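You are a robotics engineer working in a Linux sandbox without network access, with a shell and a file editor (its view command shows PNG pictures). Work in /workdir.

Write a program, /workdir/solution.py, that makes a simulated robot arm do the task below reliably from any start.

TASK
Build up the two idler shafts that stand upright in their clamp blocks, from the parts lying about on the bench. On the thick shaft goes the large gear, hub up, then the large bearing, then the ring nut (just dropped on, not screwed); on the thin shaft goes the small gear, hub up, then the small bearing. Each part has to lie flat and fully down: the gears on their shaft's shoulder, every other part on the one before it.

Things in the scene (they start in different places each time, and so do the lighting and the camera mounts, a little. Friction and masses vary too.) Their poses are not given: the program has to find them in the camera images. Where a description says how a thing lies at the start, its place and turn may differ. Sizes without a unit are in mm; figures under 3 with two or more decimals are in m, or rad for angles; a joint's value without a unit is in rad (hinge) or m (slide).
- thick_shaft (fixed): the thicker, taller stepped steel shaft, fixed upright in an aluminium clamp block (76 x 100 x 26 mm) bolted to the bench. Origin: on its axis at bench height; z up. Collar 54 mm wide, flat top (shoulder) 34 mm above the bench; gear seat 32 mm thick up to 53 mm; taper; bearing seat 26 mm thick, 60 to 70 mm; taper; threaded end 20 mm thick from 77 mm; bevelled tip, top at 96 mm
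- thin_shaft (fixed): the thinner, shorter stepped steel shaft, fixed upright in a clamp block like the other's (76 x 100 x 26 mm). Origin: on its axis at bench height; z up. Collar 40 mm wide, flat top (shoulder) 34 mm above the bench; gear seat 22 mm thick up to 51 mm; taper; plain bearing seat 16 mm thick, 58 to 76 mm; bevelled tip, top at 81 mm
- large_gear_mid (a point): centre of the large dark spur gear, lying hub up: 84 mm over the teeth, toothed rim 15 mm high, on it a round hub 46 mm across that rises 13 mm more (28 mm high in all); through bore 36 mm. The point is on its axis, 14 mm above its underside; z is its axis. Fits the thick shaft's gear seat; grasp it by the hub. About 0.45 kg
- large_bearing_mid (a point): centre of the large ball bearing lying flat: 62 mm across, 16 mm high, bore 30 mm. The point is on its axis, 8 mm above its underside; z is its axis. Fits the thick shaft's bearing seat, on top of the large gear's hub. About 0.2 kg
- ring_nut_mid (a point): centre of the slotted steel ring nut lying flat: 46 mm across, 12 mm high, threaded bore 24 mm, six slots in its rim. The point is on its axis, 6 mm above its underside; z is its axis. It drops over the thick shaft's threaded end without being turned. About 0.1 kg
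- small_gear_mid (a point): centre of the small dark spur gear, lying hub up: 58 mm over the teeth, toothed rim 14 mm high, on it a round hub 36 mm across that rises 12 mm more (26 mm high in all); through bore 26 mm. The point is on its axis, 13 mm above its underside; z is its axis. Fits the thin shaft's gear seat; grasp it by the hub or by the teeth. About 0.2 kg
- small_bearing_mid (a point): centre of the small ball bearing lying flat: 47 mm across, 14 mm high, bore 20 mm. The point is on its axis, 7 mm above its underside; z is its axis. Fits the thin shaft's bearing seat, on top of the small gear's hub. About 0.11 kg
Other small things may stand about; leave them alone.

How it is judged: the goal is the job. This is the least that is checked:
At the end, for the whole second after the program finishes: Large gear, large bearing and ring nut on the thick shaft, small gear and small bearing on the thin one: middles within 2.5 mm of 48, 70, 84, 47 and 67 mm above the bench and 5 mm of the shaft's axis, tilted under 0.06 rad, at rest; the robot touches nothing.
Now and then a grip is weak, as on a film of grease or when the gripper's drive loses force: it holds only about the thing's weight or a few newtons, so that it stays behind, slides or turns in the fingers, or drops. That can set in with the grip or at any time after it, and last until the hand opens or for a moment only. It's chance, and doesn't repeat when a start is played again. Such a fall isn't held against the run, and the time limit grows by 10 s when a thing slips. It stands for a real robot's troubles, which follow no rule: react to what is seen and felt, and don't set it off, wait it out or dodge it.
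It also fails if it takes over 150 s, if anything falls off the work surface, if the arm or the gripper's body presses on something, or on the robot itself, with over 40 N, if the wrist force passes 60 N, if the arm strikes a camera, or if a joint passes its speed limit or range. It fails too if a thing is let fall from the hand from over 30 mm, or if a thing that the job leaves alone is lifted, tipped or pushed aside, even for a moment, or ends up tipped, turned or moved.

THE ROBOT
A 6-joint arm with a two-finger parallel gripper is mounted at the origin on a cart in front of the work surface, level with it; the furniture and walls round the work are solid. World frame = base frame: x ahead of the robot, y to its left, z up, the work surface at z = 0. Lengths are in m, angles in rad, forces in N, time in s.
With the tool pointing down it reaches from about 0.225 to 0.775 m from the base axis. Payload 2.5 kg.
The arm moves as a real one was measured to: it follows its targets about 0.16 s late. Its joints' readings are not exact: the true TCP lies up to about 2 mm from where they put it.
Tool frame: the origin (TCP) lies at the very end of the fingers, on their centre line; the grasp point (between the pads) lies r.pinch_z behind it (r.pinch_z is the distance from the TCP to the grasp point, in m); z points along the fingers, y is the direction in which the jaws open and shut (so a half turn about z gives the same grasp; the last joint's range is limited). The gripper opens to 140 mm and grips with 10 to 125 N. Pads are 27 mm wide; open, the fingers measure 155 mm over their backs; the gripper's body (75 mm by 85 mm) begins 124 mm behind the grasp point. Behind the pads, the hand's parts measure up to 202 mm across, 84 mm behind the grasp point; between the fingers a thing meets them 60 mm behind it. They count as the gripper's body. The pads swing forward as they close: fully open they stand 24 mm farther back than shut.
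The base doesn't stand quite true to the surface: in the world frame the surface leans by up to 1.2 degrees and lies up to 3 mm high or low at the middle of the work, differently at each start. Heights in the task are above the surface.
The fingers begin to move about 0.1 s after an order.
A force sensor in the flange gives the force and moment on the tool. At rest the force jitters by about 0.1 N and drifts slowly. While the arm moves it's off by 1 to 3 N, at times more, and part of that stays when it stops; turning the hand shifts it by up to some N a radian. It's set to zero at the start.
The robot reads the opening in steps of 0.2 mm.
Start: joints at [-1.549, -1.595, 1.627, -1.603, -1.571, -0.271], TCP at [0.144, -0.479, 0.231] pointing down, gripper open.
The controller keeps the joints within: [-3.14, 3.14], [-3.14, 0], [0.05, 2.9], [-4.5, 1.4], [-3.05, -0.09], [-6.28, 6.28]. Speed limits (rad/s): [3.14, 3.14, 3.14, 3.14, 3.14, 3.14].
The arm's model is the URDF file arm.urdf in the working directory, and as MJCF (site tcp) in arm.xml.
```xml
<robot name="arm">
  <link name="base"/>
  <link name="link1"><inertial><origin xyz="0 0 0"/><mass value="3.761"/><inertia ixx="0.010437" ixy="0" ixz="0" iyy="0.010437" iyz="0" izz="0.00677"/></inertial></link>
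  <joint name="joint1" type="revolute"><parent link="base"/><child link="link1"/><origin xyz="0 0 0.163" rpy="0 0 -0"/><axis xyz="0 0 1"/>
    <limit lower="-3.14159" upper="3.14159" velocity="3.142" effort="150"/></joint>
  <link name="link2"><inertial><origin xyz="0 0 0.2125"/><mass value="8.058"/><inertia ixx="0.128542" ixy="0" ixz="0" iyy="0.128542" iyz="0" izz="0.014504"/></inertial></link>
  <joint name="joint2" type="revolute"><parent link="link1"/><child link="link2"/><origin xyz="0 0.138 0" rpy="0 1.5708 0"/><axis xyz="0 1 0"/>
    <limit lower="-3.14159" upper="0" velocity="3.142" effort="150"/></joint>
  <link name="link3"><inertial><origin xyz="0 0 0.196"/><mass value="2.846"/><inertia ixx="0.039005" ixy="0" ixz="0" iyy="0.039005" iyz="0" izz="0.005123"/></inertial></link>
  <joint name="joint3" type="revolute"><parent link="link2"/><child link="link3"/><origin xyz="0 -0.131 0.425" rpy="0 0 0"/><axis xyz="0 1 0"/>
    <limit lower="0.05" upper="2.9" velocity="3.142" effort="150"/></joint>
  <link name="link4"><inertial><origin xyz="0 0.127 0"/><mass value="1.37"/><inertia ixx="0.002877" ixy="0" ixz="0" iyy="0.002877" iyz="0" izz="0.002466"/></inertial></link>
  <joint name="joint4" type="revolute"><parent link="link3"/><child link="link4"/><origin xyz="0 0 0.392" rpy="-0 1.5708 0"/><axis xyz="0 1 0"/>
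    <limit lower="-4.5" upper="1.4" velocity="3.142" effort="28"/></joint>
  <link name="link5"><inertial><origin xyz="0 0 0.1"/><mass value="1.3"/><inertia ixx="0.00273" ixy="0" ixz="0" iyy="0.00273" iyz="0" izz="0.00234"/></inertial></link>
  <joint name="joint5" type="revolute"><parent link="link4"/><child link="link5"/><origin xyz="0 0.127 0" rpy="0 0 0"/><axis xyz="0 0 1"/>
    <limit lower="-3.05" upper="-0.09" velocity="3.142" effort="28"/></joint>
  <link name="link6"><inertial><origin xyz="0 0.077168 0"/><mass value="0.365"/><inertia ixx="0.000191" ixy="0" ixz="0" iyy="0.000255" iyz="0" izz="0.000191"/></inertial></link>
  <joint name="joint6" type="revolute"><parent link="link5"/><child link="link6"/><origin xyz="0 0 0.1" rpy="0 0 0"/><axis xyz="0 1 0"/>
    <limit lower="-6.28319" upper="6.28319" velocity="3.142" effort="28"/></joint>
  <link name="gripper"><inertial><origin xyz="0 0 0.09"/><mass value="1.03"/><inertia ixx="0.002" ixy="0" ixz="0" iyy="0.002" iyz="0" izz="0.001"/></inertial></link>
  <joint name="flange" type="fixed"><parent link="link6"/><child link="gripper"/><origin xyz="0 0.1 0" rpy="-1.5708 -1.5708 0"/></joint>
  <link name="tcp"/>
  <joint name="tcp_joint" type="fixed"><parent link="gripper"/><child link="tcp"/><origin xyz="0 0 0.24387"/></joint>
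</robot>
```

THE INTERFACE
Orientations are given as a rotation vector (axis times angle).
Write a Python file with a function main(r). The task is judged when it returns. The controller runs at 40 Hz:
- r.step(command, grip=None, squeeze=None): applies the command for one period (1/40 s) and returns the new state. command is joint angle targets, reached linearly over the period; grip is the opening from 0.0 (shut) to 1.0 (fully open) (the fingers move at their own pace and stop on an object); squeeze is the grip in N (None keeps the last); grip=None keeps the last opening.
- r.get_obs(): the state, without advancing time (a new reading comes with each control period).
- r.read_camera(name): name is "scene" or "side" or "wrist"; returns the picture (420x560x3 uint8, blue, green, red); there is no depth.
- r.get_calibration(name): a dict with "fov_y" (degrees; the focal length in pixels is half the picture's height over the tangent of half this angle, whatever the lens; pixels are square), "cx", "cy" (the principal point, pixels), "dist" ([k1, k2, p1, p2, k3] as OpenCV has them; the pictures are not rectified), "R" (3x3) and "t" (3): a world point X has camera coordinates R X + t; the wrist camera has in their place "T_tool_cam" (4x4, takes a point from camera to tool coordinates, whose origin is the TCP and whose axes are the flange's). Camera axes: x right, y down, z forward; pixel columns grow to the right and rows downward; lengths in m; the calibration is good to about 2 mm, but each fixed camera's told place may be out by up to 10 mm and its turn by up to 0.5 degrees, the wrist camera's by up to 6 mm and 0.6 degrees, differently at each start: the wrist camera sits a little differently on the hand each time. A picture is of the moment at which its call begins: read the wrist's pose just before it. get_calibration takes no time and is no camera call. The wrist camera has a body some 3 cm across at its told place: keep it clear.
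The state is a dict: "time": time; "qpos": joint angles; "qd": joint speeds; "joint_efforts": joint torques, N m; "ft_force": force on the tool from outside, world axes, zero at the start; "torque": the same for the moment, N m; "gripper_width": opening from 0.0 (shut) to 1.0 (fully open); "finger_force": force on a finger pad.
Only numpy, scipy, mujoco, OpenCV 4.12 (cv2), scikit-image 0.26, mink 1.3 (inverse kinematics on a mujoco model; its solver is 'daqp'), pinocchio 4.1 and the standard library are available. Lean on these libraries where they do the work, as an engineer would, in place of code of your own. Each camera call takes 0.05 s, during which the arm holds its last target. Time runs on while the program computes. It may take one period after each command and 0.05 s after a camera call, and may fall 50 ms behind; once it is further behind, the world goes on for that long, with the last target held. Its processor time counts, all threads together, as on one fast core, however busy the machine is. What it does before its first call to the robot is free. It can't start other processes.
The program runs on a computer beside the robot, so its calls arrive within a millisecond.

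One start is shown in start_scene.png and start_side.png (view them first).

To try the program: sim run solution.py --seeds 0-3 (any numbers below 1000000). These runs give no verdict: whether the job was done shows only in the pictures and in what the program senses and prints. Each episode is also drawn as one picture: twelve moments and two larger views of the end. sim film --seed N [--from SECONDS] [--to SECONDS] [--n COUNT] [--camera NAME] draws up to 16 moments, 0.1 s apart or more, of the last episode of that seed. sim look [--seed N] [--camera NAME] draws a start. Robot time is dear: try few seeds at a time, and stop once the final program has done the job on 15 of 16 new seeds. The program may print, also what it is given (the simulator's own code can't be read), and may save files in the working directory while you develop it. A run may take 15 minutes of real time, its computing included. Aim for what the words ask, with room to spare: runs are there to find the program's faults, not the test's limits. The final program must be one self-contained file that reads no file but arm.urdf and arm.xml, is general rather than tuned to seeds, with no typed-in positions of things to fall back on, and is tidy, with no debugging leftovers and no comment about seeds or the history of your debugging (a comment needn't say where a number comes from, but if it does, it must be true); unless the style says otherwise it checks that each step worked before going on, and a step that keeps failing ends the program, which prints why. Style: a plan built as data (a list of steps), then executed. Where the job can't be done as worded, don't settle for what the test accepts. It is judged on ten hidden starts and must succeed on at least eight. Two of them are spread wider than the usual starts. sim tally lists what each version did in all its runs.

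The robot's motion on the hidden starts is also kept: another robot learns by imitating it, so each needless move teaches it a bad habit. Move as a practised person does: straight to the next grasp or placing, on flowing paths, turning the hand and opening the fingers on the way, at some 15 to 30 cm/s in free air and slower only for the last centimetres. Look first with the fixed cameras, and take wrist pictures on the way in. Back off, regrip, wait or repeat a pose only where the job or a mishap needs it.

```bash
cd /workdir; ls -la; cat arm.xml; sim --help; nproc
```

View /workdir/start_scene.png

View /workdir/start_side.png

```text
total 712
drwxr-xr-x  3 agent agent   4096 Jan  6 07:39 .
drwxr-xr-x 23 root  root    4096 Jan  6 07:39 ..
-rw-r--r--  1 agent agent   2854 Jan  1  1970 arm.urdf
-rw-r--r--  1 agent agent   1910 Jan  1  1970 arm.xml
drwxr-xr-x  2 agent agent   4096 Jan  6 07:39 pics
-rw-r--r--  1 agent agent 339837 Jan  1  1970 start_scene.png
-rw-r--r--  1 agent agent 367863 Jan  1  1970 start_side.png
<mujoco model="arm">
  <compiler angle="radian" eulerseq="XYZ"/>
  <worldbody>
    <body name="link1" pos="0 0 0.163" euler="0 0 -0">
      <joint name="joint1" axis="0 0 1" range="-3.14159 3.14159" armature="2.92"/>
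      <inertial pos="0 0 0" mass="3.761" fullinertia="0.010437 0.010437 0.00677 0 0 0"/>
      <body name="link2" pos="0 0.138 0" euler="0 1.5708 0">
        <joint name="joint2" axis="0 1 0" range="-3.14159 0" armature="2.93"/>
        <inertial pos="0 0 0.2125" mass="8.058" fullinertia="0.128542 0.128542 0.014504 0 0 0"/>
        <body name="link3" pos="0 -0.131 0.425" euler="0 0 0">
          <joint name="joint3" axis="0 1 0" range="0.05 2.9" armature="2.59"/>
          <inertial pos="0 0 0.196" mass="2.846" fullinertia="0.039005 0.039005 0.005123 0 0 0"/>
          <body name="link4" pos="0 0 0.392" euler="-0 1.5708 0">
            <joint name="joint4" axis="0 1 0" range="-4.5 1.4" armature="0.304"/>
            <inertial pos="0 0.127 0" mass="1.37" fullinertia="0.002877 0.002877 0.002466 0 0 0"/>
            <body name="link5" pos="0 0.127 0" euler="0 0 0">
              <joint name="joint5" axis="0 0 1" range="-3.05 -0.09" armature="0.299"/>
              <inertial pos="0 0 0.1" mass="1.3" fullinertia="0.00273 0.00273 0.00234 0 0 0"/>
              <body name="link6" pos="0 0 0.1" euler="0 0 0">
                <joint name="joint6" axis="0 1 0" range="-6.28319 6.28319" armature="0.292"/>
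                <inertial pos="0 0.077168 0" mass="0.365" fullinertia="0.000191 0.000255 0.000191 0 0 0"/>
                <body name="gripper" pos="0 0.1 0" euler="-1.5708 -1.5708 0">
                  <inertial pos="0 0 0.090" mass="1.03" diaginertia="0.002 0.002 0.001"/>
                  <site name="tcp" pos="0 0 0.24387"/>
                </body>
              </body>
            </body>
          </body>
        </body>
      </body>
    </body>
  </worldbody>
</mujoco>usage: sim [-h] {run,look,film,tally} ...

positional arguments:
  {run,look,film,tally}

options:
  -h, --help            show this help message and exit
4
```

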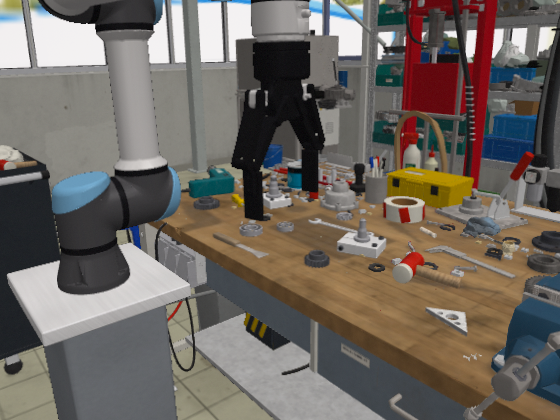

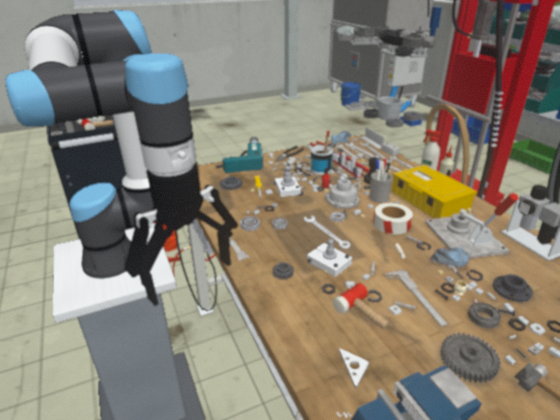

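```bash
cd /workdir; for c in run look film tally; do sim $c --help; done; ls pics; sim tally; python3 -c "import matplotlib; print(matplotlib.__version__)"; python3 --version; python3 -c "import PIL;print(PIL.__version__)"
```

```bash
cd /workdir; mkdir -p dev; cat > dev/cap0.py <<'E'
import numpy as np, cv2, pickle, time, os
def main(r):
    d={'obs':r.get_obs(),'pinch':r.pinch_z}
    for c in ('scene','side','wrist'):
        d[c]=r.read_camera(c); d['cal_'+c]=r.get_calibration(c)
    n=len([f for f in os.listdir('/workdir/dev') if f.startswith('s0_')])
    print([a for a in dir(r) if not a.startswith('_')])
    print({k:v for k,v in d.items() if k not in('scene','side','wrist')})
    pickle.dump(d,open('/workdir/dev/s0_%d.pkl'%n,'wb'))
E
time sim run dev/cap0.py --seeds 0; ls dev pics
```

```text
usage: sim run [-h] [--seeds SEEDS] [--film] program

positional arguments:
  program

options:
  -h, --help     show this help message and exit
  --seeds SEEDS
  --film
usage: sim look [-h] [--seed SEED] [--camera CAMERA]

options:
  -h, --help       show this help message and exit
  --seed SEED
  --camera CAMERA
usage: sim film [-h] [--seed SEED] [--from START] [--to STOP] [--n N]
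                [--camera CAMERA]

options:
  -h, --help       show this help message and exit
  --seed SEED
  --from START
  --to STOP
  --n N
  --camera CAMERA
usage: sim tally [-h] [program]

positional arguments:
  program

options:
  -h, --help  show this help message and exit
no runs yet
Python 3.13.15
12.3.0
Traceback (most recent call last):
  File "<string>", line 1, in <module>
    import matplotlib; print(matplotlib.__version__)
    ^^^^^^^^^^^^^^^^^
ModuleNotFoundError: No module named 'matplotlib'
```

```text
seed 0: ran (1.45 s)
  peaks (forces smoothed over 0.04 s; joint_speed as a share of its limit): {'wrist_N': 0.02, 'joint_speed': 0.0}
  printed:
    ['MotionError', 'get_calibration', 'get_obs', 'pinch_z', 'read_camera', 'step']
    {'obs': {'time': 0.0, 'qpos': array([-1.549296, -1.5945  ,  1.6272  , -1.6035  , -1.5708  , -0.271308]), 'qd': array([ 0.00133578, -0.00085187, -0.00215329, -0.00146521, -0.00166148,
            0.0001797 ]), 'joint_efforts': array([-1.30020301e-01, -2.19375795e+01, -2.37286431e+01, -2.71344042e+00,
           -5.00630179e-03,  2.00386265e-02]), 'ft_force': array([0., 0., 0.]), 'torque': array([-7.60673173e-05, -1.07029146e-03,  6.47430433e-04]), 'finger_force': 0.0, 'gripper_width': 1.0003499999999999}, 'pinch': 0.0188, 'cal_scene': {'fov_y': 47.91000532642849, 'cx': 273.04964630601404, 'cy': 206.7776529805611, 'dist': array([-0.04661969,  0.        ,  0.        ,  0.        ,  0.        ]), 'R': array([[ 0.77763287, -0.62735643, -0.04136459],
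           [-0.21254183, -0.20039506, -0.95638266],
           [ 0.59170356,  0.75250629, -0.28917327]]), 't': array([-0.4121012 ,  0.14974928,  1.03782847])}, 'cal_side': {'fov_y': 53.900669955284364, 'cx': 281.0198438142074, 'cy': 207.06712322982438, 'dist': array([-0.00567555,  0.        ,  0.        ,  0.        ,  0.        ]), 'R': array([[ 0.90414923, -0.42622244, -0.02913083],
           [-0.23854116, -0.44709842, -0.86209113],
           [ 0.35441824,  0.78640793, -0.50591528]]), 't': array([-0.47120843,  0.15053422,  1.16900118])}, 'cal_wrist': {'fov_y': 64.42654313440242, 'cx': 277.4857296501719, 'cy': 210.02433171013217, 'dist': array([0.02069029, 0.        , 0.        , 0.        , 0.        ]), 'T_tool_cam': array([[ 3.81305635e-04, -9.76373640e-01, -2.16088801e-01,
             7.22576753e-02],
           [ 9.99999806e-01,  2.65736643e-04,  5.63876087e-04,
            -2.43666963e-04],
           [-4.93131035e-04, -2.16088974e-01,  9.76373552e-01,
            -2.24547171e-01],
           [ 0.00000000e+00,  0.00000000e+00,  0.00000000e+00,
             1.00000000e+00]])}}
1 run
dev:
cap0.py
s0_0.pkl

pics:

real	0m7.367s
user	0m0.023s
sys	0m0.004s
```

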